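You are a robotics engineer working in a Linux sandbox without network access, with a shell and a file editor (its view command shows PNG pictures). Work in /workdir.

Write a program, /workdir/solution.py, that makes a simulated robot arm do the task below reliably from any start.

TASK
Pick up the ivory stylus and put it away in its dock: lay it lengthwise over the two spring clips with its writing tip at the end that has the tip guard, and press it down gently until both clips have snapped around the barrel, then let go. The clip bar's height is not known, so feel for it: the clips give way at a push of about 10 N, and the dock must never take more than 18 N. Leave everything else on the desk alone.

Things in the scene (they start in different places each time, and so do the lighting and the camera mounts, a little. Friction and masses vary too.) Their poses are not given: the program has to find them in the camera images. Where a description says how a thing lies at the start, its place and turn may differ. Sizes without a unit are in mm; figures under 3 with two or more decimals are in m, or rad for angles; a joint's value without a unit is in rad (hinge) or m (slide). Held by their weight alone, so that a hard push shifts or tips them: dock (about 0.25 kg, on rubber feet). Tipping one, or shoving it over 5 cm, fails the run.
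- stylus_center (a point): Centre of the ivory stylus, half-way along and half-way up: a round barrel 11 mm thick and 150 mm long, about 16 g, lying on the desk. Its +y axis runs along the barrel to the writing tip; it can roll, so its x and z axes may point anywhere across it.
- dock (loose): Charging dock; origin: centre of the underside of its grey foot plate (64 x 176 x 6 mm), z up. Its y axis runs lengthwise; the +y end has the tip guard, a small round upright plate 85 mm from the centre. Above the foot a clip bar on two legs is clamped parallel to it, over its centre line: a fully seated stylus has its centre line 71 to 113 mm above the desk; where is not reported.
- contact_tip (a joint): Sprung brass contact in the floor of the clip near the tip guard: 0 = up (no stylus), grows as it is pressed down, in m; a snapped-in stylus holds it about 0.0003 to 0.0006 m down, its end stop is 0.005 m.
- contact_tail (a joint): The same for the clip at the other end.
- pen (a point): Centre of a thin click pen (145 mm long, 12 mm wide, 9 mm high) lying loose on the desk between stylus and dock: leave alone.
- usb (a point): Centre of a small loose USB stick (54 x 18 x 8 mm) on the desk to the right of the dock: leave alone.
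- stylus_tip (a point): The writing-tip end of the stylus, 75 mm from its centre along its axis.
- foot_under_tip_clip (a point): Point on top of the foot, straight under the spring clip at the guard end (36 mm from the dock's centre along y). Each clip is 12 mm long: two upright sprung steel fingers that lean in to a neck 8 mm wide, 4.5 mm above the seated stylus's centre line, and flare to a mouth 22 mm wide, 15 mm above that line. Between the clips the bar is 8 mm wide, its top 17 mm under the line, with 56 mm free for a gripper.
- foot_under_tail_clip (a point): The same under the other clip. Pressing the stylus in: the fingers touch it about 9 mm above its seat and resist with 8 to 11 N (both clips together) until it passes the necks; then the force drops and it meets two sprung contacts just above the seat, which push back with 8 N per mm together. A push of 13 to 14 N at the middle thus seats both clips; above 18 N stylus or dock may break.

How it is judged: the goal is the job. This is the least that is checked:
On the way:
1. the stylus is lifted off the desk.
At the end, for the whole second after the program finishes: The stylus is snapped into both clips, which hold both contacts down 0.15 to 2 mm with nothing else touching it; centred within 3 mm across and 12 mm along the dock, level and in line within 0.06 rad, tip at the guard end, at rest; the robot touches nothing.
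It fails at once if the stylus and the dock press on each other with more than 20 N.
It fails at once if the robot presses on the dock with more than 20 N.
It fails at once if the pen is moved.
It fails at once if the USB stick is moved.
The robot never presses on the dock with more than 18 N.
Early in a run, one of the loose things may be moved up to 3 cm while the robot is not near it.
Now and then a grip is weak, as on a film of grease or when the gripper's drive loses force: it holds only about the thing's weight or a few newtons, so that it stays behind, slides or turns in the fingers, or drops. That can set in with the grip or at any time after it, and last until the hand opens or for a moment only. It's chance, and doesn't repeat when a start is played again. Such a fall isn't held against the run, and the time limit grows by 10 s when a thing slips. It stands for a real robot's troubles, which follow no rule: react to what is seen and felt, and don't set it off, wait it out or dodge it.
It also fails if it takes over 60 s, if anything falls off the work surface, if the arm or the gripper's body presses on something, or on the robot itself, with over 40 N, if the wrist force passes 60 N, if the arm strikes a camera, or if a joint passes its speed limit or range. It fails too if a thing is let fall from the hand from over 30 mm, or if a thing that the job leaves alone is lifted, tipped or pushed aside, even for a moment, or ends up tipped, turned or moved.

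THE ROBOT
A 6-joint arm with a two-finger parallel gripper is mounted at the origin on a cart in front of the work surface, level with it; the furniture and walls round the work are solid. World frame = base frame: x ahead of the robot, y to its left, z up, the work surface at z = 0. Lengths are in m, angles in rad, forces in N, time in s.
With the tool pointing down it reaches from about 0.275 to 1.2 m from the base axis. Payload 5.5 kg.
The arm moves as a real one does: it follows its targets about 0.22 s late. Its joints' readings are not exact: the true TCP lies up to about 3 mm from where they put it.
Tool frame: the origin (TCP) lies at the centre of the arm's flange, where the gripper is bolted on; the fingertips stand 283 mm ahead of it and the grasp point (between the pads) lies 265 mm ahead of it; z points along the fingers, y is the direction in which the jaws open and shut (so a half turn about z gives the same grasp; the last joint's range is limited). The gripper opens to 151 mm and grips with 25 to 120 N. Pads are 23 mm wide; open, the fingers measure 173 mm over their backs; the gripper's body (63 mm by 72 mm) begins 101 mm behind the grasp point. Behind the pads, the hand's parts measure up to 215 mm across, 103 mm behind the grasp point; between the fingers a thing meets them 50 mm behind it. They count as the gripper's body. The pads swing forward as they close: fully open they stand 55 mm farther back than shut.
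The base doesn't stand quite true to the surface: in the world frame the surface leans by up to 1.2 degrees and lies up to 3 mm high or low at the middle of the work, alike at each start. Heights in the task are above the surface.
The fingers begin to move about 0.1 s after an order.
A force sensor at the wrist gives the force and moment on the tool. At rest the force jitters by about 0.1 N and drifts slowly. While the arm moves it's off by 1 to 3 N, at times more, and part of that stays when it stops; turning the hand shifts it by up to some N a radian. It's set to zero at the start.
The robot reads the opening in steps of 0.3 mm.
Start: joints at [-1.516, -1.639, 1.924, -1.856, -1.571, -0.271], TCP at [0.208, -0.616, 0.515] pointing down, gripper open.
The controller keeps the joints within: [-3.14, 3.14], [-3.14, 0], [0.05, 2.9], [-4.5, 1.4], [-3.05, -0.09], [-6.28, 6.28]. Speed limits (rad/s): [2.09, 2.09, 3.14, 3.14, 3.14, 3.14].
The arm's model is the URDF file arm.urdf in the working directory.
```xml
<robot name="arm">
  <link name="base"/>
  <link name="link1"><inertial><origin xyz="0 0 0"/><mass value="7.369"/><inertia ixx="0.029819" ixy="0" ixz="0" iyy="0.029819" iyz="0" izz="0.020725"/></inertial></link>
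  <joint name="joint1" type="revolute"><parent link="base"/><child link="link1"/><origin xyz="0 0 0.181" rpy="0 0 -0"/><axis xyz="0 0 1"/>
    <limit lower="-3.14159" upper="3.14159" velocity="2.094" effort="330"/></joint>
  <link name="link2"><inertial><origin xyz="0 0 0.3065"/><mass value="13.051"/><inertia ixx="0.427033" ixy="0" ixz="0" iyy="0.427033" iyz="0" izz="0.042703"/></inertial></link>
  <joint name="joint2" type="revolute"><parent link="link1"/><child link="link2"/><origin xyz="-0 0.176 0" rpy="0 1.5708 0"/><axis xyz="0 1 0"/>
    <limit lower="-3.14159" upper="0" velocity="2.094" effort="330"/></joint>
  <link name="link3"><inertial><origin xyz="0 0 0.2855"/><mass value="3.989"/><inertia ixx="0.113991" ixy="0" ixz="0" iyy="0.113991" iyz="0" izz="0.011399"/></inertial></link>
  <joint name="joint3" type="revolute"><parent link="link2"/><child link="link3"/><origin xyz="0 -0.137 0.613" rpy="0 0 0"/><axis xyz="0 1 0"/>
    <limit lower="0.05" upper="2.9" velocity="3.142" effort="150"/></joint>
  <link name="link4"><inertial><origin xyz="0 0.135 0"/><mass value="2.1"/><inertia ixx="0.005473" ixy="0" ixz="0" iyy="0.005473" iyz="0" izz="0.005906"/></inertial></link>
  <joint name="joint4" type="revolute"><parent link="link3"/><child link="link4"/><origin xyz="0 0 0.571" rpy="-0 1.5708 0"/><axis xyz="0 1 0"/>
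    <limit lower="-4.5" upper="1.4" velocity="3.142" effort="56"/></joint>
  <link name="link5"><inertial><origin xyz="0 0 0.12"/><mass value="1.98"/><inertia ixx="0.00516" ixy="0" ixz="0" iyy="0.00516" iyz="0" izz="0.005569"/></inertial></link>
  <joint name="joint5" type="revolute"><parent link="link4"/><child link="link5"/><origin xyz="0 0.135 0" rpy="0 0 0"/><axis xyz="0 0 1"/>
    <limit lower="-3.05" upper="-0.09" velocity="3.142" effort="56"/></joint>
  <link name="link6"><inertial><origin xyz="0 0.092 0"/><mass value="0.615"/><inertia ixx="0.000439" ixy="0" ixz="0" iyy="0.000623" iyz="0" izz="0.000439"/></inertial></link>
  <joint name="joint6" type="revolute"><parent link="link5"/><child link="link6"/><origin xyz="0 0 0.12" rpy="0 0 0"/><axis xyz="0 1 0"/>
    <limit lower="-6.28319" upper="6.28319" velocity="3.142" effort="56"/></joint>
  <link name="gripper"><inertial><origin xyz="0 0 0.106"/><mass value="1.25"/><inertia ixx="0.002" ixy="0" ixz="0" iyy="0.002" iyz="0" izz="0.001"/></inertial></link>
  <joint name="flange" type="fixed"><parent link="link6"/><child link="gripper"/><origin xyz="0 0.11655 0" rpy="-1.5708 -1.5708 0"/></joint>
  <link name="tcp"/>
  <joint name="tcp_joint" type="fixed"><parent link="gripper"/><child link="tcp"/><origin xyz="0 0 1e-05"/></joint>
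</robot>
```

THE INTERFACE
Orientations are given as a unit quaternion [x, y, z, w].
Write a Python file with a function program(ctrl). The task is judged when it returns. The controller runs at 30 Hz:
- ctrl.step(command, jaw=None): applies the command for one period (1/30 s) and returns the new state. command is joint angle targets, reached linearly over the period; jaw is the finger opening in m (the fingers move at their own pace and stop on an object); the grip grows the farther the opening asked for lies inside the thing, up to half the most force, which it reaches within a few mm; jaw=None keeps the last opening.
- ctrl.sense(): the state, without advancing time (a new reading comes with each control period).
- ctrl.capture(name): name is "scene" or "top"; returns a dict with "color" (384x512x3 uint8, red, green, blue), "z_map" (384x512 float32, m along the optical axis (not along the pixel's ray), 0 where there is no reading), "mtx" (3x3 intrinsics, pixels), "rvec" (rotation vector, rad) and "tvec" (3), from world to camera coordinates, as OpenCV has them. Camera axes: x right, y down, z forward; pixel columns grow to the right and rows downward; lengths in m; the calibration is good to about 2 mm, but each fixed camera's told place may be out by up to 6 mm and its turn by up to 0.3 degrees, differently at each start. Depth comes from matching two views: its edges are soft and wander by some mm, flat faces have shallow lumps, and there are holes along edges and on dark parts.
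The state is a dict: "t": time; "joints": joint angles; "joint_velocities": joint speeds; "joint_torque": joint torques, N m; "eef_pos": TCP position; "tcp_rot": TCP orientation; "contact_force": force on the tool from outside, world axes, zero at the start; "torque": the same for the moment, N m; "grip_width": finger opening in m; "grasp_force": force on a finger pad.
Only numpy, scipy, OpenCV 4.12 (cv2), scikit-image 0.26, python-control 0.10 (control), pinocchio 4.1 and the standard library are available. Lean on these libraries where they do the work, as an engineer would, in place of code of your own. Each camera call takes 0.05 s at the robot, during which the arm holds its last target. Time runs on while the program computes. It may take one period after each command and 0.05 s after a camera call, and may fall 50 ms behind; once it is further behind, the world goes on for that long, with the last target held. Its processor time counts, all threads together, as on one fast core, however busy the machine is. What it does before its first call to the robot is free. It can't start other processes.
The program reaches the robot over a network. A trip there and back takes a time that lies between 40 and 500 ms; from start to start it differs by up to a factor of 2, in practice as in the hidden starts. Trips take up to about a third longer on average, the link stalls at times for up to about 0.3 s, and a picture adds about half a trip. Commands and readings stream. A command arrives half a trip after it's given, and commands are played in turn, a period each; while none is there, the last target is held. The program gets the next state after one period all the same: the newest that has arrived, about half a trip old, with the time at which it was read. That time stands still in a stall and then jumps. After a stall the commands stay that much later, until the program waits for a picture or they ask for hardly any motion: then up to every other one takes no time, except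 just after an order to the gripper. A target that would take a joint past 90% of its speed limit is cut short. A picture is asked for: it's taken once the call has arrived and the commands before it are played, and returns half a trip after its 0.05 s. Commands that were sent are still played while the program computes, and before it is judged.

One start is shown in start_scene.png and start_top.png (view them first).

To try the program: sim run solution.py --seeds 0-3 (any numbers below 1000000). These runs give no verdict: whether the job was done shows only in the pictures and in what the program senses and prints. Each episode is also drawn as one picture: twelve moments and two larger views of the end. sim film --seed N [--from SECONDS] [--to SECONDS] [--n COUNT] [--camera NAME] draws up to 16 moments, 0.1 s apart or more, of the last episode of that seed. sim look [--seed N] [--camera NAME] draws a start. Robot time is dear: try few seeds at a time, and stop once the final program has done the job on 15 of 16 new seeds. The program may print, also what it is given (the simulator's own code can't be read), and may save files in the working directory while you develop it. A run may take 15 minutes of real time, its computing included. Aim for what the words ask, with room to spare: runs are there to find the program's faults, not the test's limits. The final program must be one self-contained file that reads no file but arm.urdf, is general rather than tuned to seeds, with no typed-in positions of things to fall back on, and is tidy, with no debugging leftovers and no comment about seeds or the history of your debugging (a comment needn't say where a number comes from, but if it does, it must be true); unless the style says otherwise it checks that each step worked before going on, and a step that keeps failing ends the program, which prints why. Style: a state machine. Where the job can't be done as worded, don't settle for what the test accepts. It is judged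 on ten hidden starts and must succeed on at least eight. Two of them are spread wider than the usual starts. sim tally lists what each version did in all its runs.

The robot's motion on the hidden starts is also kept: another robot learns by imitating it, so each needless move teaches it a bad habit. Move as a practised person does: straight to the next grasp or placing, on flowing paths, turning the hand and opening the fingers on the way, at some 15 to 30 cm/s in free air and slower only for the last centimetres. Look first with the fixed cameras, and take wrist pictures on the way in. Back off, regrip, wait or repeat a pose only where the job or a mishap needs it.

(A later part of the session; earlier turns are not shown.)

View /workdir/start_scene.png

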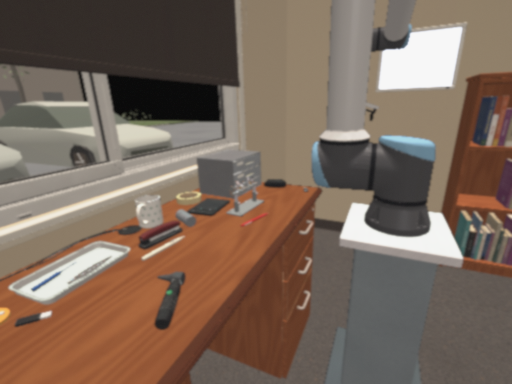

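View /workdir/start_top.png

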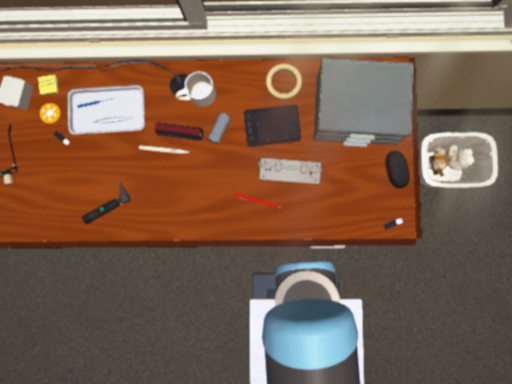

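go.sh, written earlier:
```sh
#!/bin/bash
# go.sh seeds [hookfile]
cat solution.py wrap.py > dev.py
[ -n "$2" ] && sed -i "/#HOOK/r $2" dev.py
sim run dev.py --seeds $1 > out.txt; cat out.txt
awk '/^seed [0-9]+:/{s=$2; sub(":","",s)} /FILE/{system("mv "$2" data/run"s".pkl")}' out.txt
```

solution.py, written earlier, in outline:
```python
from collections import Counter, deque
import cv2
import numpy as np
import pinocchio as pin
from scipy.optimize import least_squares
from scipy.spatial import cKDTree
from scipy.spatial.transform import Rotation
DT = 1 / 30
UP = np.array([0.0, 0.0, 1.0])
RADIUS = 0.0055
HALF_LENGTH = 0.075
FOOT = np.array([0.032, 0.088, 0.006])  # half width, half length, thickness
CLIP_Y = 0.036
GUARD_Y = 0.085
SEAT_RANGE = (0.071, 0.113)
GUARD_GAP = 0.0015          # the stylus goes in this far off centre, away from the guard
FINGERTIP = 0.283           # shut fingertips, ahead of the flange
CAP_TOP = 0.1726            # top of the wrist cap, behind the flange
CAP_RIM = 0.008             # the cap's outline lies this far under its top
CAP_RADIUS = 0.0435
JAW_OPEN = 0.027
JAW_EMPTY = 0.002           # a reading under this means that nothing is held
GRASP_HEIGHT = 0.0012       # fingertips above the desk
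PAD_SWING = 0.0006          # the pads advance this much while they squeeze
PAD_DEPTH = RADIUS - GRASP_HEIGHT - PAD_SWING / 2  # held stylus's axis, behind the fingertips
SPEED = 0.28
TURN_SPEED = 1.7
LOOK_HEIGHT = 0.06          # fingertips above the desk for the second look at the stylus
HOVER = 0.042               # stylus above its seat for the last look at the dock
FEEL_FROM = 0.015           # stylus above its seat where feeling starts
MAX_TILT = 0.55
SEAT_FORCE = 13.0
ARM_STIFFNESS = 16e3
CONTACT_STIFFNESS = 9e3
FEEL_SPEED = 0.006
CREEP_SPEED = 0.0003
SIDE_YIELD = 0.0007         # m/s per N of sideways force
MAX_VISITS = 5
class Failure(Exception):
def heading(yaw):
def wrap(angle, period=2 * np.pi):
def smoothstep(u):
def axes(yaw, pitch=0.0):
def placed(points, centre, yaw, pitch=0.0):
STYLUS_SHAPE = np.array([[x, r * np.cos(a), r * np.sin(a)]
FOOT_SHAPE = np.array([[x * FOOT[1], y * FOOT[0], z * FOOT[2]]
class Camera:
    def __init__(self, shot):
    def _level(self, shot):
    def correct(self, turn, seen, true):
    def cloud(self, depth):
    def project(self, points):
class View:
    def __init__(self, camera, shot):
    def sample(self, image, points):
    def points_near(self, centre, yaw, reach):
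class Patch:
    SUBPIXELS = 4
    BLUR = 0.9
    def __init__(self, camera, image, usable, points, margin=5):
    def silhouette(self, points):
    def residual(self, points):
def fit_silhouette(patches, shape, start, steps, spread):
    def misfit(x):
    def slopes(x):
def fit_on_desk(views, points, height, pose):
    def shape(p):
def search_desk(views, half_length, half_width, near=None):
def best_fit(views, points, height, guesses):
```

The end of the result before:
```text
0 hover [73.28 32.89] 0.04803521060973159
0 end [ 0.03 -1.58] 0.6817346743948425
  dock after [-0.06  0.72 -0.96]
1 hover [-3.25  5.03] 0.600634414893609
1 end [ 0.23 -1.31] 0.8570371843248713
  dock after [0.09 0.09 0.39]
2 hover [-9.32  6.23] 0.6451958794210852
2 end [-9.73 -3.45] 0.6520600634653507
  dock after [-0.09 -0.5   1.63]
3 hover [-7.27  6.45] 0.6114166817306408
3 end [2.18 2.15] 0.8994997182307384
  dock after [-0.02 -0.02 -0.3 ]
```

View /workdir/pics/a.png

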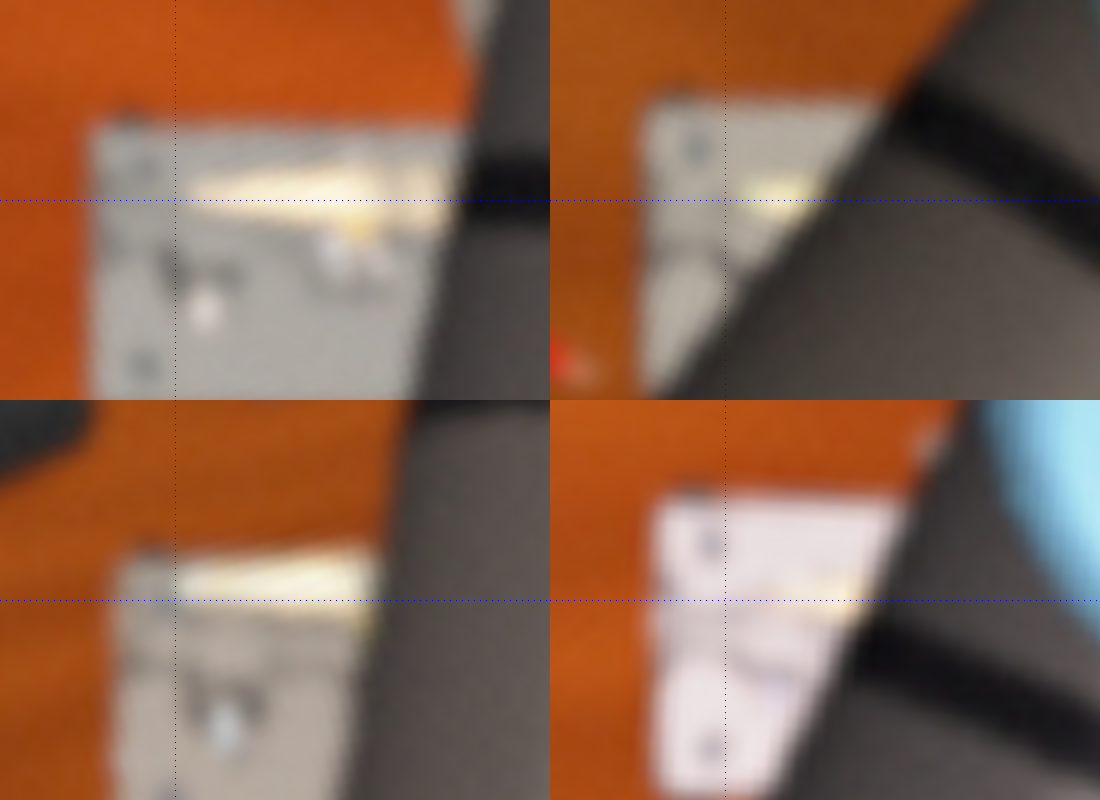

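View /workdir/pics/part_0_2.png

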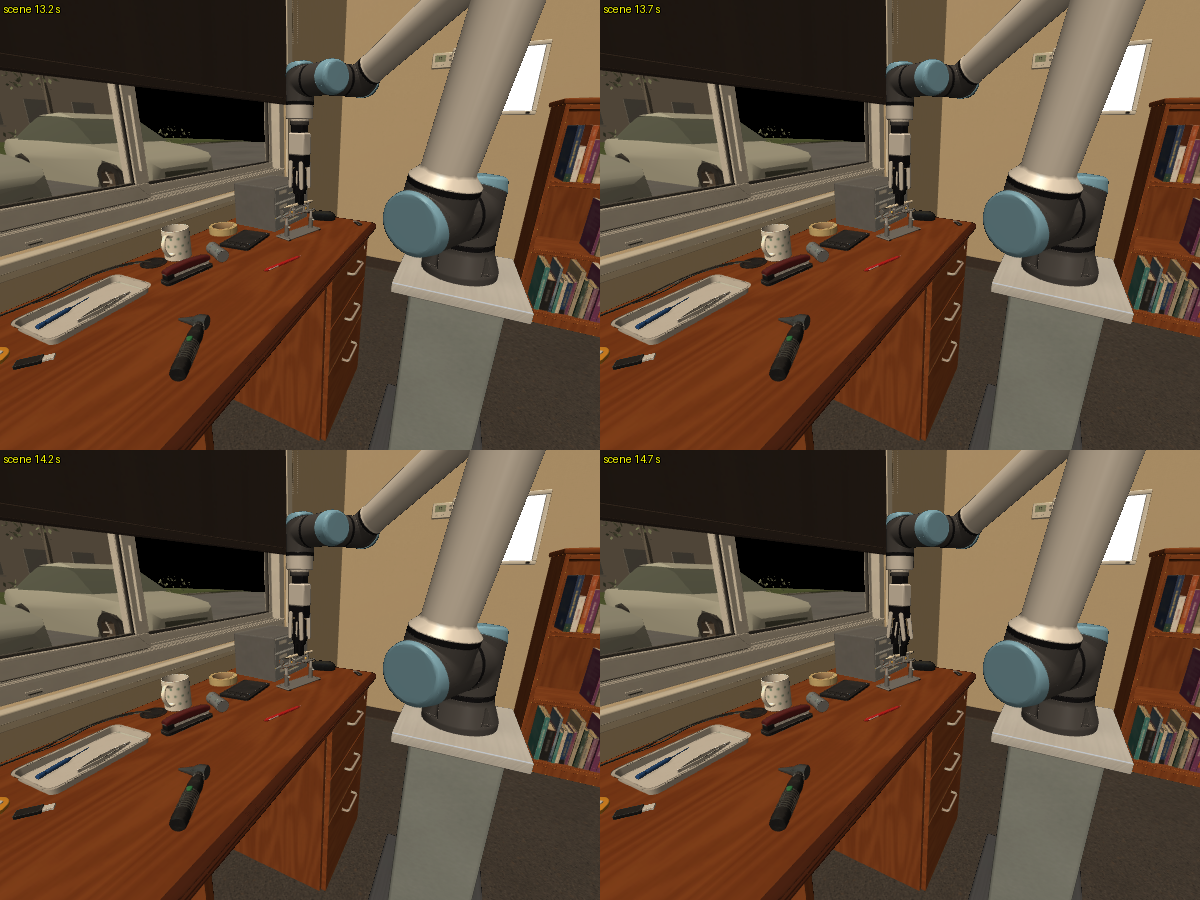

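```bash
cd /workdir; cat > h1.txt <<'E'
    def down(a,floor,fmax,lead,v):
        z=np.mean([(a.step(),a.wrench())[1] for _ in range(5)],0)
        while a.fingertips()[2]>floor and (a.wrench()-z)[2]<fmax:
            p=a.pose.copy();p[2]=max(p[2]-v*DT,min(p[2],a.fingertips()[2]-lead));a.step(p)
    _g=job.grasp
    def grasp():
        a=job.arm;p=a.pose.copy();rec.ph='desk';a.jaw=0.
        q=job.over_stylus(.004);q[:3]+=.025*axes(job.stylus[2])[:,1]*np.sign(axes(job.stylus[2])[1,1])
        a.follow(descent(a.pose,q),speed=.15);a.wait(.7);down(a,-.005,4,.0006,.002);print('desk touch',a.fingertips()[2],a.wrench());a.shift(.04*UP);a.jaw=JAW_OPEN;a.follow(descent(a.pose,p))
        return _g()
    def press():
        a=job.arm
        for off in (0,.0025,.005,-.002,.0075):
            rec.ph='p%.1f'%(off*1e3);p=job.over_seat(.0125+.001*abs(off*1e3-2.5)*1.3);p[:3]+=off*axes(job.dock[2])[:,1]
            a.follow(descent(a.pose,p),speed=.1);a.wait(.5);down(a,job.seat+.002,7.5,.0012,.003);a.shift(.02*UP)
    job.grasp=grasp;job.press=press
E
cp data/run2.pkl data/run2a.pkl; ./go.sh 2 h1.txt; cat > pl2.py <<'E'
import pickle,numpy as np,sys
d=pickle.load(open(f'data/run{sys.argv[1]}.pkl','rb'))
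for ph in dict.fromkeys(s['ph'] for s in d['log']):
    if not(ph=='desk' or ph[1] in '0123456789-'):continue
    L=[s for s in d['log'] if s['ph']==ph];k=int(np.argmin([s['tip'][2] for s in L]));z=np.mean([s['w'] for s in L[38:44]],0);print(ph)
    for s in L[max(38,k-(12 if ph=='desk' else 90)):k+1:3]:
        y=s['dock'][2];A=np.array([[np.cos(y),np.sin(y),0],[-np.sin(y),np.cos(y),0],[0,0,1]]);w=s['w']-z;t=A@(s['tip']-np.r_[s['dock'][:2],s['seat']*(ph!='desk')])*1e3;M=A@w[3:]
        if abs(w[2])>.4 or abs(M[0])>.06:print('  y %.2f z %.2f Fz %.2f Fy %.2f My %.2f Mz %.2f'%(t[1],t[2],w[2],M[0]/.396,M[1],M[2]))
E
python pl2.py 2
```

```text
seed 2: ran (47.48 s, 0.47 s of it while the program computed)
  peaks (forces smoothed over 0.04 s; joint_speed as a share of its limit): {'wrist_N': 19.23, 'joint_speed': 0.35}
  printed:
      0.0 s  survey
      0.9 s  reach
            sight True [1.3 0.9 0.9] stylus [0.473 0.31  3.796] dock [ 0.522 -0.089  1.284] seat 0.0979
      5.9 s  the dock has moved
      5.9 s  grasp
    desk touch -0.0019046689780144455 [-2.25345831 -0.14904924  4.13352059 -0.40928719  0.77299526  0.00666317]
     15.2 s  carry
            sight True [-0.6  4.2 -1.3] stylus [0.474 0.31  3.796] dock [ 0.531 -0.062  1.284] seat 0.0979
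            raised 0.007 q0.63
     18.8 s  press
    FILE data/r219646594.pkl
seed 2 drawn, picture: /workdir/pics/film_15_2.png
1 run
desk
  y 180.96 z -1.89 Fz 2.36 Fy 0.69 My 0.28 Mz 0.00
  y 180.93 z -1.93 Fz 7.76 Fy 3.00 My 1.02 Mz -0.00
  y 180.90 z -1.95 Fz 12.76 Fy 5.09 My 1.74 Mz -0.00
  y 180.88 z -1.98 Fz 17.45 Fy 7.02 My 2.36 Mz -0.00
p0.0
  y 0.02 z 8.11 Fz 0.30 Fy 0.21 My -0.00 Mz -0.01
  y 0.04 z 7.82 Fz 0.40 Fy 0.60 My -0.02 Mz 0.02
  y 0.07 z 7.53 Fz 0.91 Fy 1.09 My -0.04 Mz 0.01
  y 0.11 z 7.24 Fz 1.35 Fy 1.51 My 0.01 Mz 0.03
  y 0.11 z 6.95 Fz 1.30 Fy 1.49 My -0.01 Mz 0.00
  y 0.10 z 6.69 Fz 2.06 Fy 1.71 My -0.00 Mz 0.01
  y -0.01 z 6.53 Fz 5.11 Fy 2.40 My -0.08 Mz 0.02
  y -0.18 z 6.43 Fz 7.66 Fy 3.11 My -0.14 Mz 0.00
  y -0.06 z 6.02 Fz 0.86 Fy 1.44 My 0.02 Mz -0.01
  y 0.01 z 5.69 Fz 4.76 Fy 2.25 My -0.07 Mz -0.03
  y -0.10 z 5.65 Fz 6.09 Fy 2.72 My -0.12 Mz -0.03
p2.5
  y 2.52 z 7.30 Fz -0.45 Fy 0.04 My -0.00 Mz -0.02
  y 2.52 z 4.48 Fz 0.86 Fy 0.62 My 0.02 Mz -0.00
  y 2.51 z 4.27 Fz 3.12 Fy 1.89 My -0.01 Mz -0.01
  y 2.52 z 3.99 Fz 2.50 Fy 1.93 My 0.01 Mz -0.01
  y 2.55 z 3.68 Fz 2.09 Fy 1.92 My 0.01 Mz 0.01
  y 2.50 z 3.50 Fz 4.58 Fy 2.65 My -0.03 Mz 0.05
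  y 2.41 z 3.36 Fz 5.88 Fy 2.82 My -0.03 Mz 0.05
  y 2.36 z 3.13 Fz 6.51 Fy 2.97 My -0.02 Mz 0.03
  y 2.32 z 2.92 Fz 6.86 Fy 3.21 My -0.03 Mz 0.06
  y 2.30 z 2.74 Fz 7.40 Fy 3.29 My -0.02 Mz 0.05
  y 2.28 z 2.55 Fz 7.37 Fy 3.32 My -0.03 Mz 0.04
  y 2.27 z 2.38 Fz 8.03 Fy 3.38 My -0.02 Mz 0.02
  y 2.26 z 2.17 Fz 7.72 Fy 3.45 My -0.04 Mz 0.01
  y 2.27 z 2.05 Fz 7.64 Fy 3.36 My -0.02 Mz 0.03
p5.0
  y 4.93 z 4.98 Fz 0.69 Fy -0.38 My 0.00 Mz -0.02
  y 4.82 z 4.78 Fz 1.39 Fy -0.74 My 0.02 Mz 0.00
  y 4.71 z 4.60 Fz 1.76 Fy -1.15 My -0.01 Mz 0.02
  y 4.61 z 4.43 Fz 2.50 Fy -1.53 My -0.00 Mz 0.01
  y 4.51 z 4.26 Fz 2.99 Fy -1.87 My -0.01 Mz 0.01
  y 4.44 z 4.12 Fz 2.97 Fy -2.02 My 0.01 Mz 0.02
  y 4.47 z 3.91 Fz 2.70 Fy -1.95 My 0.02 Mz 0.02
  y 4.52 z 3.67 Fz 2.13 Fy -1.87 My 0.02 Mz 0.02
  y 4.48 z 3.54 Fz 3.04 Fy -2.09 My -0.02 Mz 0.03
  y 4.39 z 3.45 Fz 3.61 Fy -2.25 My -0.03 Mz 0.02
  y 4.32 z 3.37 Fz 4.05 Fy -2.40 My -0.07 Mz 0.00
  y 4.24 z 3.27 Fz 5.11 Fy -2.56 My -0.11 Mz -0.01
  y 4.15 z 3.16 Fz 5.54 Fy -2.67 My -0.10 Mz -0.03
  y 4.11 z 3.08 Fz 5.80 Fy -2.82 My -0.12 Mz -0.04
  y 4.07 z 2.99 Fz 5.82 Fy -2.87 My -0.10 Mz -0.01
  y 4.04 z 2.91 Fz 6.07 Fy -2.87 My -0.11 Mz -0.01
  y 4.01 z 2.83 Fz 6.64 Fy -2.90 My -0.10 Mz -0.04
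  y 4.01 z 2.76 Fz 7.03 Fy -2.58 My -0.09 Mz -0.02
  y 4.01 z 2.68 Fz 7.55 Fy -2.35 My -0.08 Mz -0.00
  y 4.00 z 2.61 Fz 7.94 Fy -2.11 My -0.09 Mz -0.01
  y 4.01 z 2.54 Fz 8.09 Fy -2.01 My -0.08 Mz -0.00
  y 4.01 z 2.46 Fz 8.07 Fy -1.95 My -0.07 Mz -0.01
  y 4.01 z 2.39 Fz 8.32 Fy -1.92 My -0.06 Mz -0.01
p-2.0
  y -1.97 z 11.55 Fz 0.36 Fy 0.33 My -0.00 Mz 0.01
  y -1.95 z 11.25 Fz 0.38 Fy 0.75 My 0.01 Mz -0.02
  y -1.91 z 10.96 Fz 0.95 Fy 1.34 My 0.01 Mz 0.00
  y -1.89 z 10.68 Fz 1.21 Fy 1.36 My 0.01 Mz -0.02
  y -1.89 z 10.39 Fz 1.24 Fy 1.40 My 0.01 Mz 0.01
  y -1.89 z 10.11 Fz 1.23 Fy 1.38 My 0.01 Mz 0.01
  y -1.89 z 9.82 Fz 1.11 Fy 1.43 My -0.00 Mz 0.01
  y -1.89 z 9.54 Fz 1.29 Fy 1.47 My -0.00 Mz 0.01
  y -1.89 z 9.27 Fz 1.18 Fy 1.46 My -0.00 Mz -0.00
  y -1.89 z 8.96 Fz 1.38 Fy 1.49 My 0.01 Mz 0.01
  y -1.89 z 8.70 Fz 1.42 Fy 1.47 My 0.01 Mz 0.01
  y -1.89 z 8.42 Fz 1.18 Fy 1.48 My -0.00 Mz 0.00
  y -1.88 z 8.11 Fz 1.47 Fy 1.49 My -0.01 Mz -0.00
  y -1.89 z 7.83 Fz 1.30 Fy 1.50 My -0.00 Mz 0.01
  y -1.89 z 7.55 Fz 1.23 Fy 1.53 My 0.00 Mz 0.01
  y -1.88 z 7.29 Fz 1.20 Fy 1.54 My 0.00 Mz 0.00
  y -1.89 z 7.00 Fz 1.19 Fy 1.56 My 0.01 Mz 0.00
  y -1.88 z 6.69 Fz 1.18 Fy 1.57 My 0.01 Mz -0.00
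  y -1.90 z 6.42 Fz 2.07 Fy 1.75 My 0.00 Mz -0.00
  y -2.02 z 6.27 Fz 4.94 Fy 2.36 My -0.05 Mz 0.01
  y -2.18 z 6.17 Fz 7.65 Fy 2.97 My -0.12 Mz 0.02
  y -2.35 z 6.08 Fz 10.86 Fy 3.63 My -0.20 Mz -0.00
  y -2.49 z 5.99 Fz 12.93 Fy 4.08 My -0.22 Mz 0.01
  y -2.61 z 5.96 Fz 14.13 Fy 4.32 My -0.29 Mz 0.00
p7.5
  y 7.52 z 10.13 Fz 0.45 Fy 0.03 My 0.00 Mz -0.00
  y 7.50 z 8.74 Fz 0.18 Fy -0.16 My -0.00 Mz 0.00
  y 7.46 z 8.48 Fz 0.39 Fy -0.39 My 0.01 Mz 0.00
  y 7.42 z 8.23 Fz 0.60 Fy -0.58 My 0.00 Mz 0.02
  y 7.37 z 7.99 Fz 0.82 Fy -0.79 My 0.01 Mz 0.02
  y 7.32 z 7.76 Fz 1.04 Fy -1.06 My 0.02 Mz 0.00
  y 7.27 z 7.56 Fz 1.03 Fy -1.27 My 0.01 Mz 0.01
  y 7.23 z 7.34 Fz 1.00 Fy -1.46 My 0.01 Mz 0.02
  y 7.21 z 7.09 Fz 1.29 Fy -1.46 My 0.00 Mz 0.03
  y 7.21 z 6.86 Fz 1.08 Fy -1.44 My 0.02 Mz 0.02
  y 7.20 z 6.64 Fz 1.34 Fy -1.47 My 0.03 Mz 0.02
  y 7.20 z 6.42 Fz 1.26 Fy -1.49 My 0.02 Mz 0.03
  y 7.20 z 6.19 Fz 1.24 Fy -1.58 My 0.01 Mz 0.04
  y 7.16 z 5.99 Fz 1.96 Fy -1.65 My 0.00 Mz 0.02
  y 7.05 z 5.88 Fz 2.97 Fy -1.90 My -0.02 Mz 0.04
  y 6.91 z 5.76 Fz 3.90 Fy -2.16 My -0.06 Mz 0.01
  y 6.78 z 5.66 Fz 5.39 Fy -2.37 My -0.11 Mz 0.02
  y 6.66 z 5.58 Fz 6.10 Fy -2.58 My -0.16 Mz 0.01
  y 6.58 z 5.50 Fz 6.80 Fy -2.62 My -0.16 Mz 0.02
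  y 6.51 z 5.45 Fz 7.77 Fy -2.45 My -0.16 Mz 0.01
  y 6.46 z 5.39 Fz 7.88 Fy -2.68 My -0.14 Mz 0.01
  y 6.42 z 5.35 Fz 8.49 Fy -2.56 My -0.15 Mz 0.00
  y 6.38 z 5.31 Fz 8.59 Fy -2.72 My -0.15 Mz 0.02
```

```bash
cd /workdir; cp data/run2a.pkl data/run2.pkl; cat > an2.py <<'E'
import pickle,sys,numpy as np,cv2
import solution as S
from solution import *
np.set_printoptions(precision=2,suppress=True,linewidth=160)
class C:
    def __init__(s,d):s.d=d
    def capture(s,n):return [p for p in s.d['pics'] if p[0]==n][0][2]
    def sense(s):return s.d['pics'][0][3]
_l=S.least_squares
def ls(f,x,*a,**k):
    r=_l(f,x,*a,**k)
    if 'f_scale' in k:
        rim=f.__closure__[0].cell_contents;ang=np.degrees(np.arctan2(rim[:,1],rim[:,0]))
        print('   cap res',' '.join('%d:%.1f'%(a,b*1e3) for a,b in list(zip(ang,r.fun))[::3]))
    return r
S.least_squares=ls
rows=[]
for f in sys.argv[1:]:
    d=pickle.load(open(f'data/run{f}.pkl','rb'));j=Job(C(d));j.survey();P=d['pics'];L=d['log'];dock=L[-1]['dock']
    print(f,[c.desk_normal*1e3 for c in j.cameras.values()],j.dock*1e3,dock*1e3)
    T=[p for p in P if p[0]=='top'];Sc=[p for p in P if p[0]=='scene']
    for k in (1,2):
        t=View(j.cameras['top'],T[k][2]);s=View(j.cameras['scene'],Sc[k][2]);a=j.arm;a.state=T[k][3];fl,at=a.tool();e=fl-CAP_TOP*at[:,2];err=find_wrist_cap(t,e)-e
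        print('  ',err*1e3,[None if (x:=find_foot(v,dock)) is None else (x-dock)*1e3 for v in([t],[s])])
    tip=a.fingertips()+err;r=tip-s.camera.pos;side=np.array([-r[1],r[0],0]);side/=np.linalg.norm(side)
    g=tip+np.arange(-.06,.06,.0003)[None,:,None]*side*-1+np.arange(.25,-.16,-.0004)[:,None,None]*UP
    im=cv2.remap(s.colour,*np.moveaxis(s.camera.project(g).astype('f4'),2,0),cv2.INTER_CUBIC).clip(0,255).astype('u1')[...,::-1].copy();im[::5,200]=(0,0,255);im[625,::5]=(0,0,255);rows.append(im)
cv2.imwrite('pics/a.png',np.hstack(rows))
E
python an2.py 0 1 2 3
```

View /workdir/pics/a.png

```text
0 [array([  1.22, -10.9 , 999.94]), array([  3.83, -15.39, 999.87])] [ 438.43  -52.96 1228.42] [ 438.52  -53.47 1233.02]
   cap res 0:0.3 14:-0.0 29:-0.0 44:-0.0 59:-0.2 74:0.2 90:0.2 105:0.5 119:1.8 135:2.1 -60:2.3 -45:2.5 -29:1.2 -14:0.8
   [ 2.04 -0.56  0.2 ] [array([-0.09,  0.51, -5.18]), array([-0.1 ,  0.52, 10.9 ])]
   cap res 0:3.4 14:2.5 29:3.4 44:4.7 -160:0.7 -145:0.9 -130:0.3 -115:-0.1 -100:-0.3 -85:-0.2 -69:-0.3 -55:-0.1 -40:0.2 -25:0.8 -10:1.5
   [ 2.11  1.63 -0.82] [array([-0.08, -0.03, -2.19]), array([-0.13,  0.02,  7.9 ])]
1 [array([  2.2 , -14.94, 999.89]), array([ -0.24, -14.85, 999.89])] [ 474.02   22.26 1883.26] [ 474.33   22.01 1885.71]
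   cap res 0:2.2 14:1.0 29:0.7 44:0.1 59:-0.7 74:-0.4 90:0.3 105:-0.0 119:0.2 135:0.0 149:0.2 165:0.2 180:0.6 -19:3.6 -5:2.4
   [-7.06  6.16 -5.9 ] [array([-0.33,  0.2 , -2.63]), array([-0.37,  0.6 ,  3.28])]
   cap res 0:0.4 14:0.8 29:0.9 45:0.4 59:0.1 74:0.2 -140:1.3 -124:1.5 -110:1.8 -95:1.6 -80:0.8 -65:-0.5 -50:0.3 -35:0.0 -19:-0.7 -5:-0.9
   [-5.82  8.18 -6.36] [None, array([-0.27,  0.28,  3.46])]
2 [array([ -0.37, -13.17, 999.91]), array([ -0.28, -15.93, 999.87])] [ 522.02  -88.86 1284.12] [ 531.17  -61.78 1277.93]
   cap res 0:0.8 14:0.1 29:-0.2 44:-0.5 59:-0.2 74:0.0 90:-0.0 105:0.2 119:1.0 135:1.3 149:0.3 -50:0.4 -35:0.8 -19:1.1 -5:0.6
   [1.41 1.01 0.78] [array([0.29, 0.14, 5.26]), array([-0.23,  0.73,  7.32])]
   cap res 0:-0.3 14:-0.0 29:-0.2 44:-1.0 59:-2.0 -135:-0.9 -120:-0.1 -105:-0.3 -90:0.1 -75:-0.1 -60:-0.0 -45:-0.2 -29:0.5 -14:-0.1
   [ 0.64  5.17 -0.26] [None, array([-0.19,  0.73,  7.83])]
3 [array([  3.  ,  -7.22, 999.97]), array([ -1.92,  -8.79, 999.96])] [ 429.94    6.69 1629.81] [ 430.01    6.54 1629.61]
   cap res 0:1.1 14:0.4 29:-0.5 44:-0.6 59:-0.7 74:0.2 90:0.1 105:0.1 119:-0.0 135:0.3 149:0.1 -40:3.8 -25:3.3 -10:1.6
   [-5.27 -3.32 -1.62] [array([-0.08,  0.15,  0.23]), array([-0.19,  0.28,  2.45])]
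   cap res 0:0.7 14:1.0 29:1.8 44:2.4 59:2.6 74:2.3 -155:1.2 -140:1.5 -124:0.9 -109:0.6 -95:0.0 -80:-0.1 -65:0.1 -50:-0.2 -35:0.1 -19:-0.1 -5:0.7
   [-2.07 -1.93 -0.63] [None, array([-0.09,  0.26,  3.48])]
```

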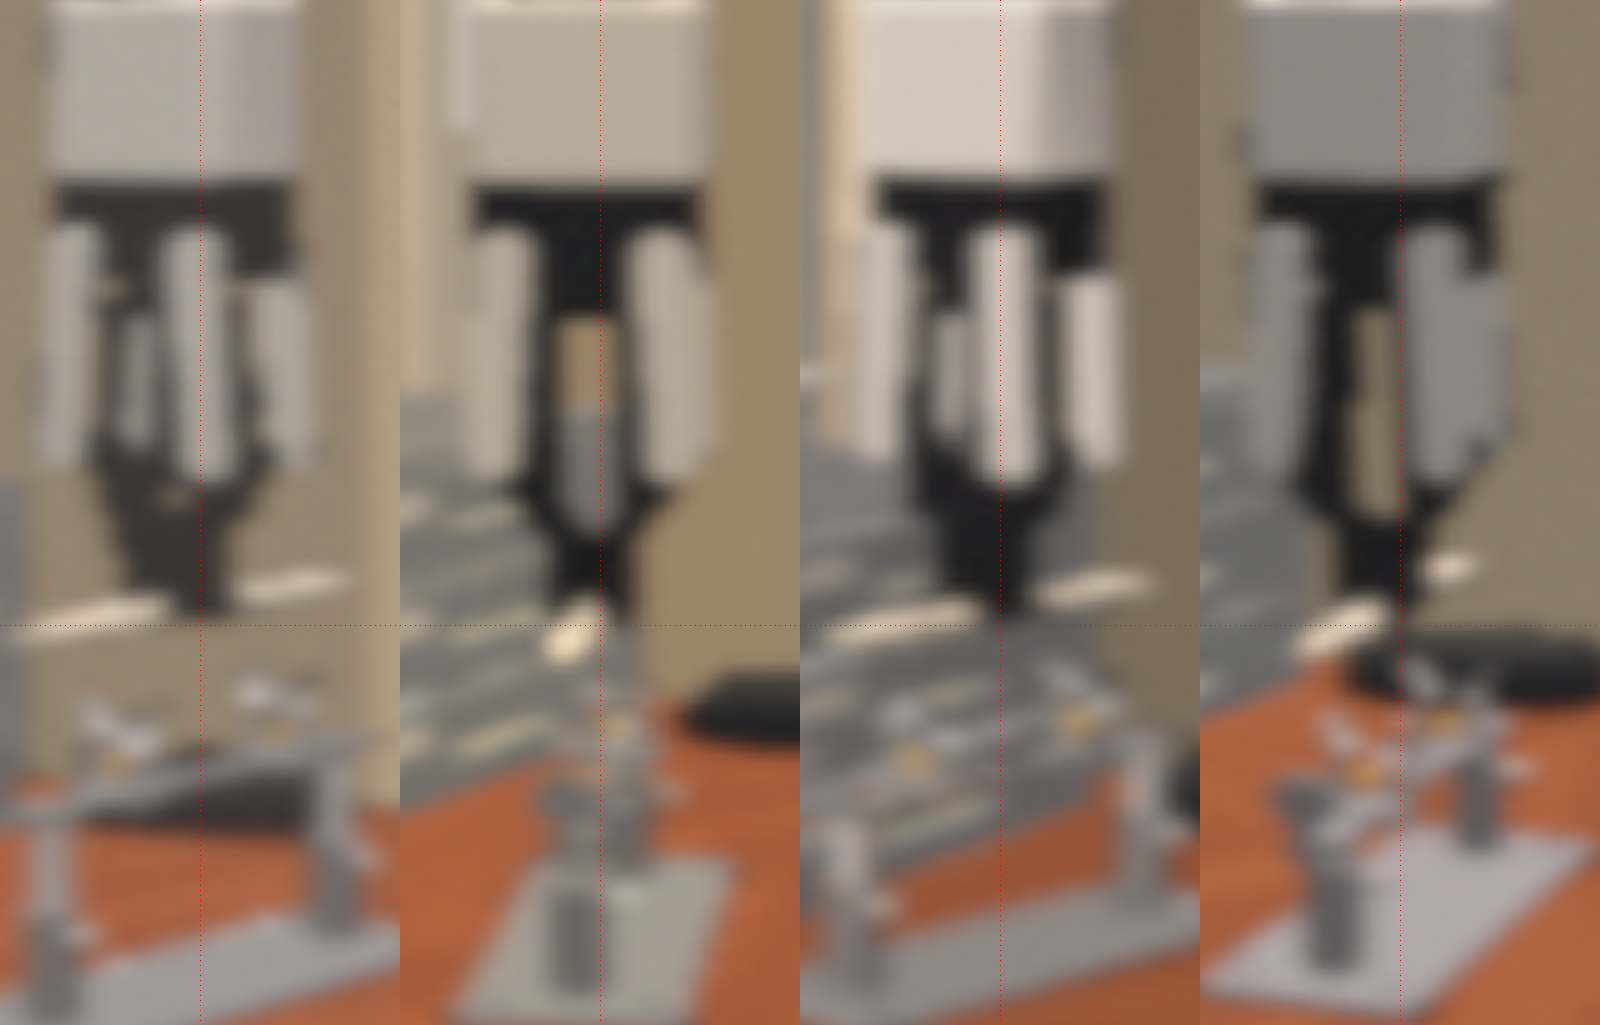

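```bash
cd /workdir; cat > an3.py <<'E'
import pickle,sys,numpy as np,cv2
from solution import *
np.set_printoptions(precision=2,suppress=True,linewidth=160)
class C:
    def __init__(s,d):s.d=d
    def capture(s,n):return [p for p in s.d['pics'] if p[0]==n][0][2]
    def sense(s):return s.d['pics'][0][3]
rows=[];D=[]
for f in sys.argv[1:]:
    d=pickle.load(open(f'data/run{f}.pkl','rb'));j=Job(C(d));j.survey();T=[p for p in d['pics'] if p[0]=='top'];r=[]
    for k in (1,2):
        t=View(j.cameras['top'],T[k][2]);a=j.arm;a.state=T[k][3];fl,at=a.tool();e=fl-.1707*at[:,2];c=find_wrist_cap(t,e)
        link=T[k][3]['joints'][0]+np.pi
        sp=np.array([heading(link+x) for x in np.arange(-90,90)*np.pi/90]);rad=np.arange(.032,.056,.0001)
        pr=cv2.remap(t.colour,*np.moveaxis(t.camera.project(c-.008*UP+sp[:,None]*rad[:,None]).astype('f4'),2,0),cv2.INTER_CUBIC)
        s=sp@(t.camera.pos-c)/(t.camera.pos-c)[2]
        im=cv2.resize(pr.clip(0,255).astype('u1')[...,::-1].transpose(1,0,2),None,fx=4,fy=1)
        g=np.maximum(-np.gradient(cv2.blur(pr[...,2],(11,1)),axis=1),0);pk=np.maximum(g-.6*g.max(1,keepdims=True),0)+1e-9;rr=pk@rad/pk.sum(1)
        for i in range(180):im[int(120+s[i]*300),4*i]=255;im[int((rr[i]-.032)/.0001),4*i:4*i+2]=(0,0,255)
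        r.append(im);D.append(dict(f=f,k=k,sp=sp,s=s,r=rr,g=g.max(1),c=c,e=e,n=a.to_world[:,2],dock=d['log'][-1]['dock']))
    rows.append(np.hstack(r))
cv2.imwrite('pics/a.png',np.vstack(rows));pickle.dump(D,open('data/cap.pkl','wb'))
E
python an3.py 0 1 2 3
```

View /workdir/pics/a.png

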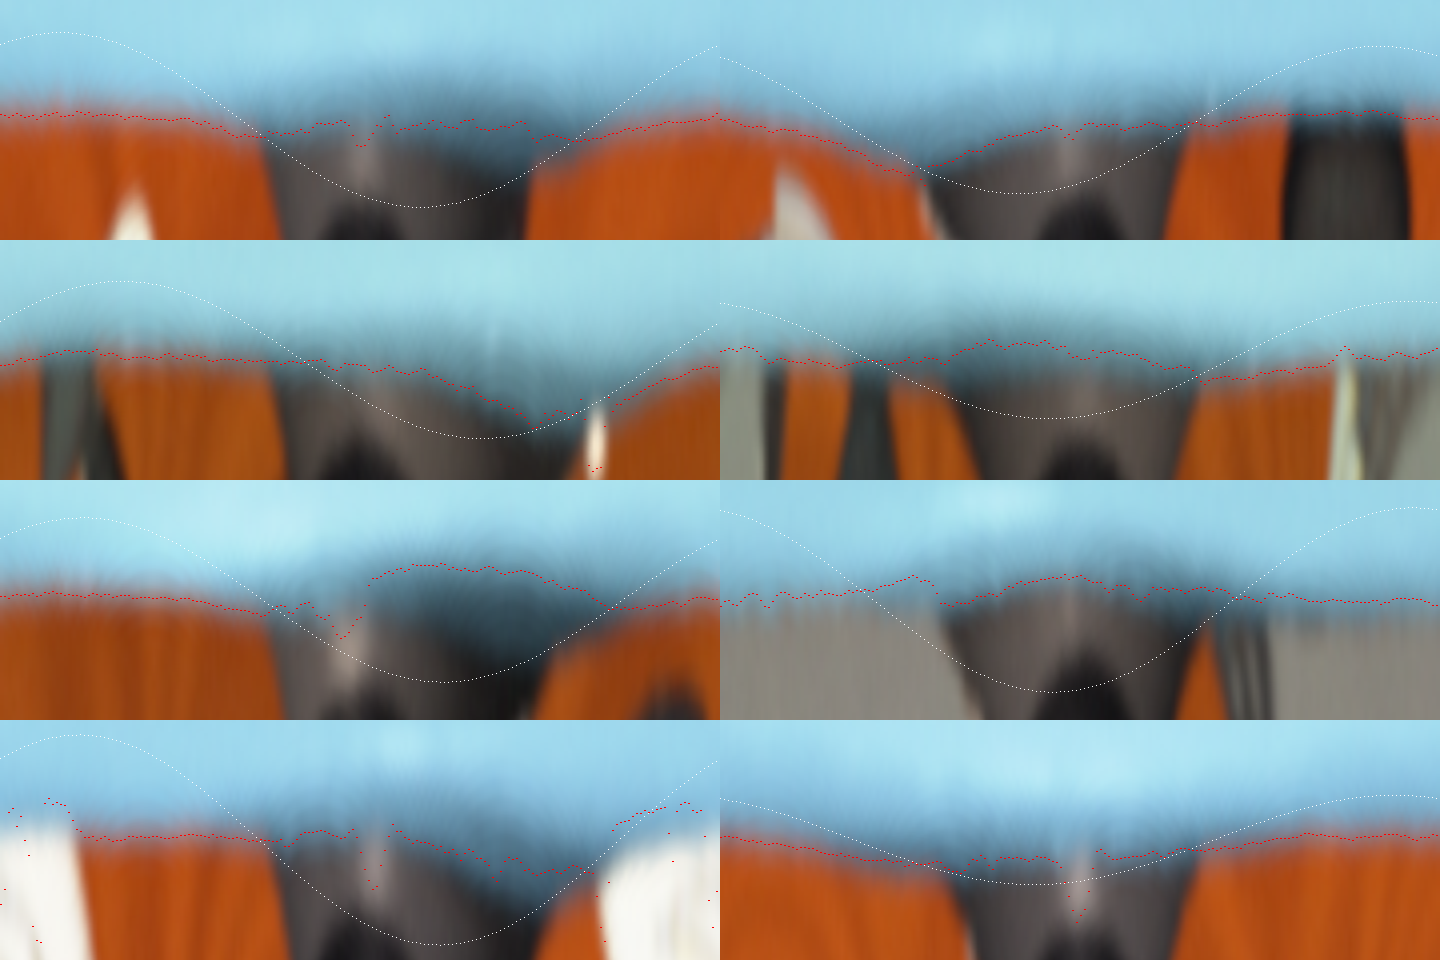

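```bash
cd /workdir; python - <<'E'
s=open('an3.py').read()
a=s.index("        g=np.maximum");b=s.index("        for i in range(180)")
s=s[:a]+'''        cin=pr[:,:20].mean(1);cout=pr[:,175:195].mean(1);u=cin/np.linalg.norm(cin,axis=1,keepdims=True)
        w=cout-u*(cout*u).sum(1,keepdims=True);g=np.linalg.norm(w,axis=1,keepdims=True);sh=np.einsum('srk,sk->sr',pr,w/g**2)
        rr=rad[0]+.0001*(sh[:,:185]<.5).sum(1)
'''+s[b:]
open('an3.py','w').write(s)
E
python an3.py 0 1 2 3; cat > an4.py <<'E'
import pickle,numpy as np
from scipy.optimize import least_squares
np.set_printoptions(precision=2,suppress=True,linewidth=160)
D=pickle.load(open('data/cap.pkl','rb'));truth={'0':.7,'1':1.,'2':3.55,'3':1.}
use=abs(np.arange(-90,90)*2)>50
for depth in (0,4,8,12):
  def res(x):
    return np.concatenate([((d['r']*1e3-d['sp'][:,:2]@x[2+2*i:4+2*i])-(x[0]+depth*d['s']+x[1]*d['s']**2))[use&(d['s']<.05)&(d['g']>12)] for i,d in enumerate(D)])
  f=least_squares(res,np.r_[45,0,np.zeros(2*len(D))],loss='cauchy',f_scale=.4);X=f.x[2:].reshape(-1,2)
  E=np.array([(d['c']-d['e'])[:2]*1e3+x for d,x in zip(D,X)]);print(depth,f.x[:2],np.median(abs(f.fun)),'hover-pre',(E[1::2]-E[::2]).ravel())
  out=[];out2=[]
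  for d,x in zip(D[1::2],X[1::2]):
    ac=np.array([-np.sin(d['dock'][2]),np.cos(d['dock'][2])]);out.append(truth[d['f']]+x@ac);out2.append(out[-1]+(455*(d['n'][:2]-[.001,-.0115]))@ac)
  print('   left',np.array(out),'with true normal',np.array(out2))
E
python an4.py
```

View /workdir/pics/a.png

```text
0 [46.26 25.61] 0.16362031496623075 hover-pre [ 2.23  9.46 -1.16  7.17 -1.32  8.61  4.48  9.  ]
   left [3.25 3.2  6.74 2.81] with true normal [2.34 3.69 6.92 2.92]
4 [46.26 25.61] 0.16362221228005325 hover-pre [ 1.81  7.82 -0.68  5.68 -1.    6.91  4.16  7.38]
   left [2.53 2.74 5.62 2.42] with true normal [1.62 3.23 5.8  2.54]
8 [46.26 25.61] 0.16362202852671004 hover-pre [ 1.4   6.18 -0.19  4.18 -0.68  5.21  3.85  5.75]
   left [1.81 2.28 4.49 2.04] with true normal [0.91 2.76 4.67 2.15]
12 [46.26 25.61] 0.1636206143605179 hover-pre [ 0.98  4.54  0.29  2.69 -0.36  3.51  3.54  4.12]
   left [1.09 1.81 3.36 1.65] with true normal [0.19 2.3  3.54 1.76]
```

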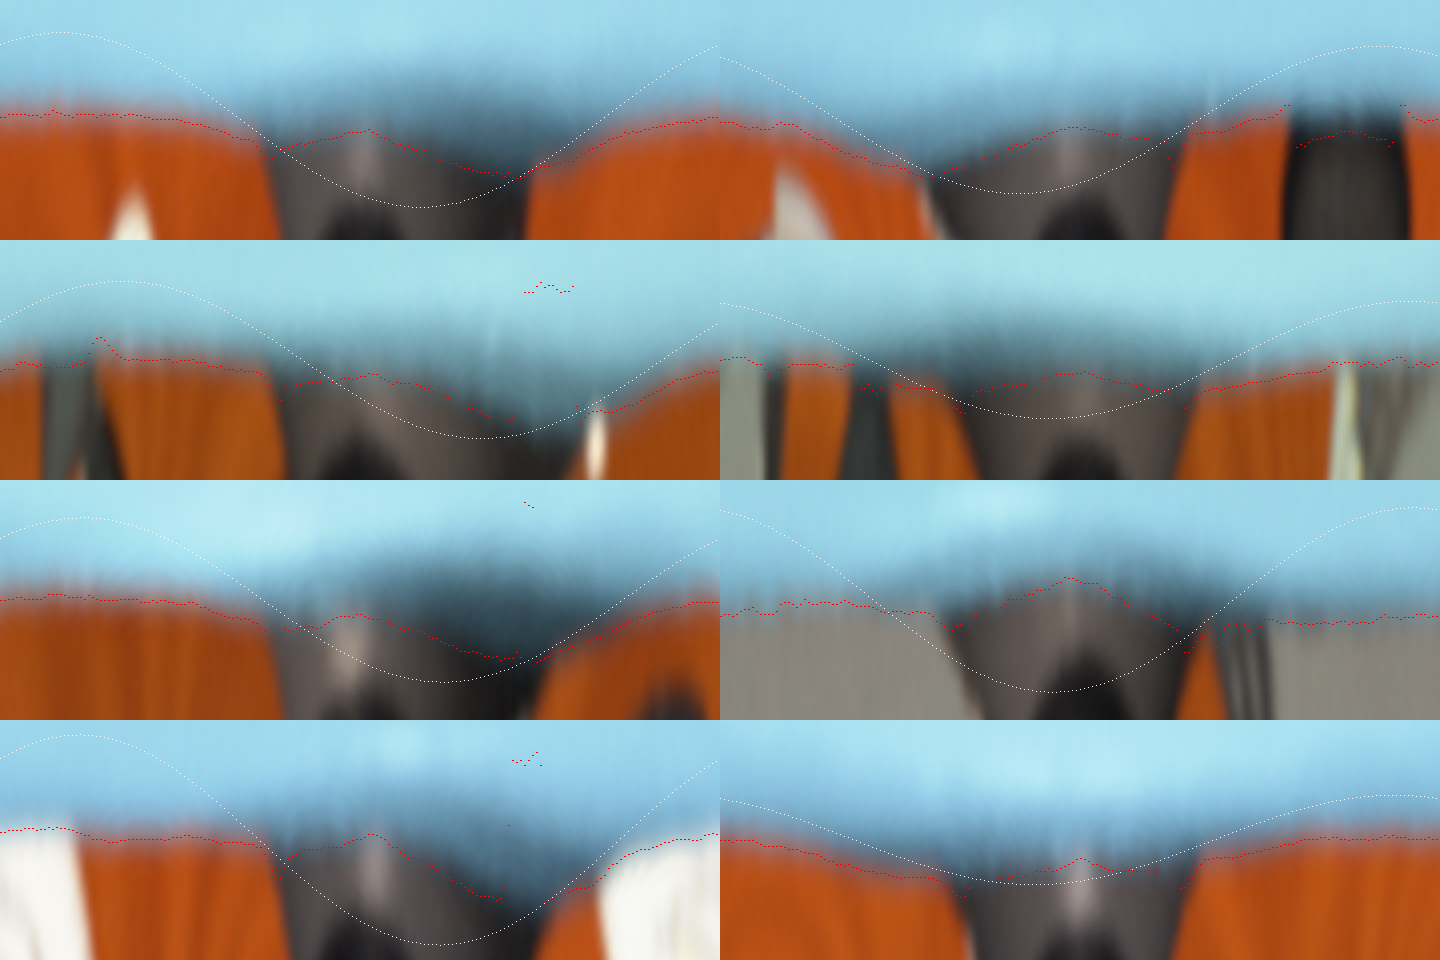

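```bash
cd /workdir; mkdir -p looks; for s in $(seq 100 135); do f=$(sim look --seed $s --camera top | awk '{print $2}'); mv $f looks/$s.png; done; python - <<'E'
import cv2,numpy as np
I=[cv2.imread(f'looks/{s}.png')[90:260,80:420] for s in range(100,136)]
cv2.imwrite('pics/a.png',np.vstack([np.hstack(I[i:i+4]) for i in range(0,36,4)]))
E
```

View /workdir/pics/a.png

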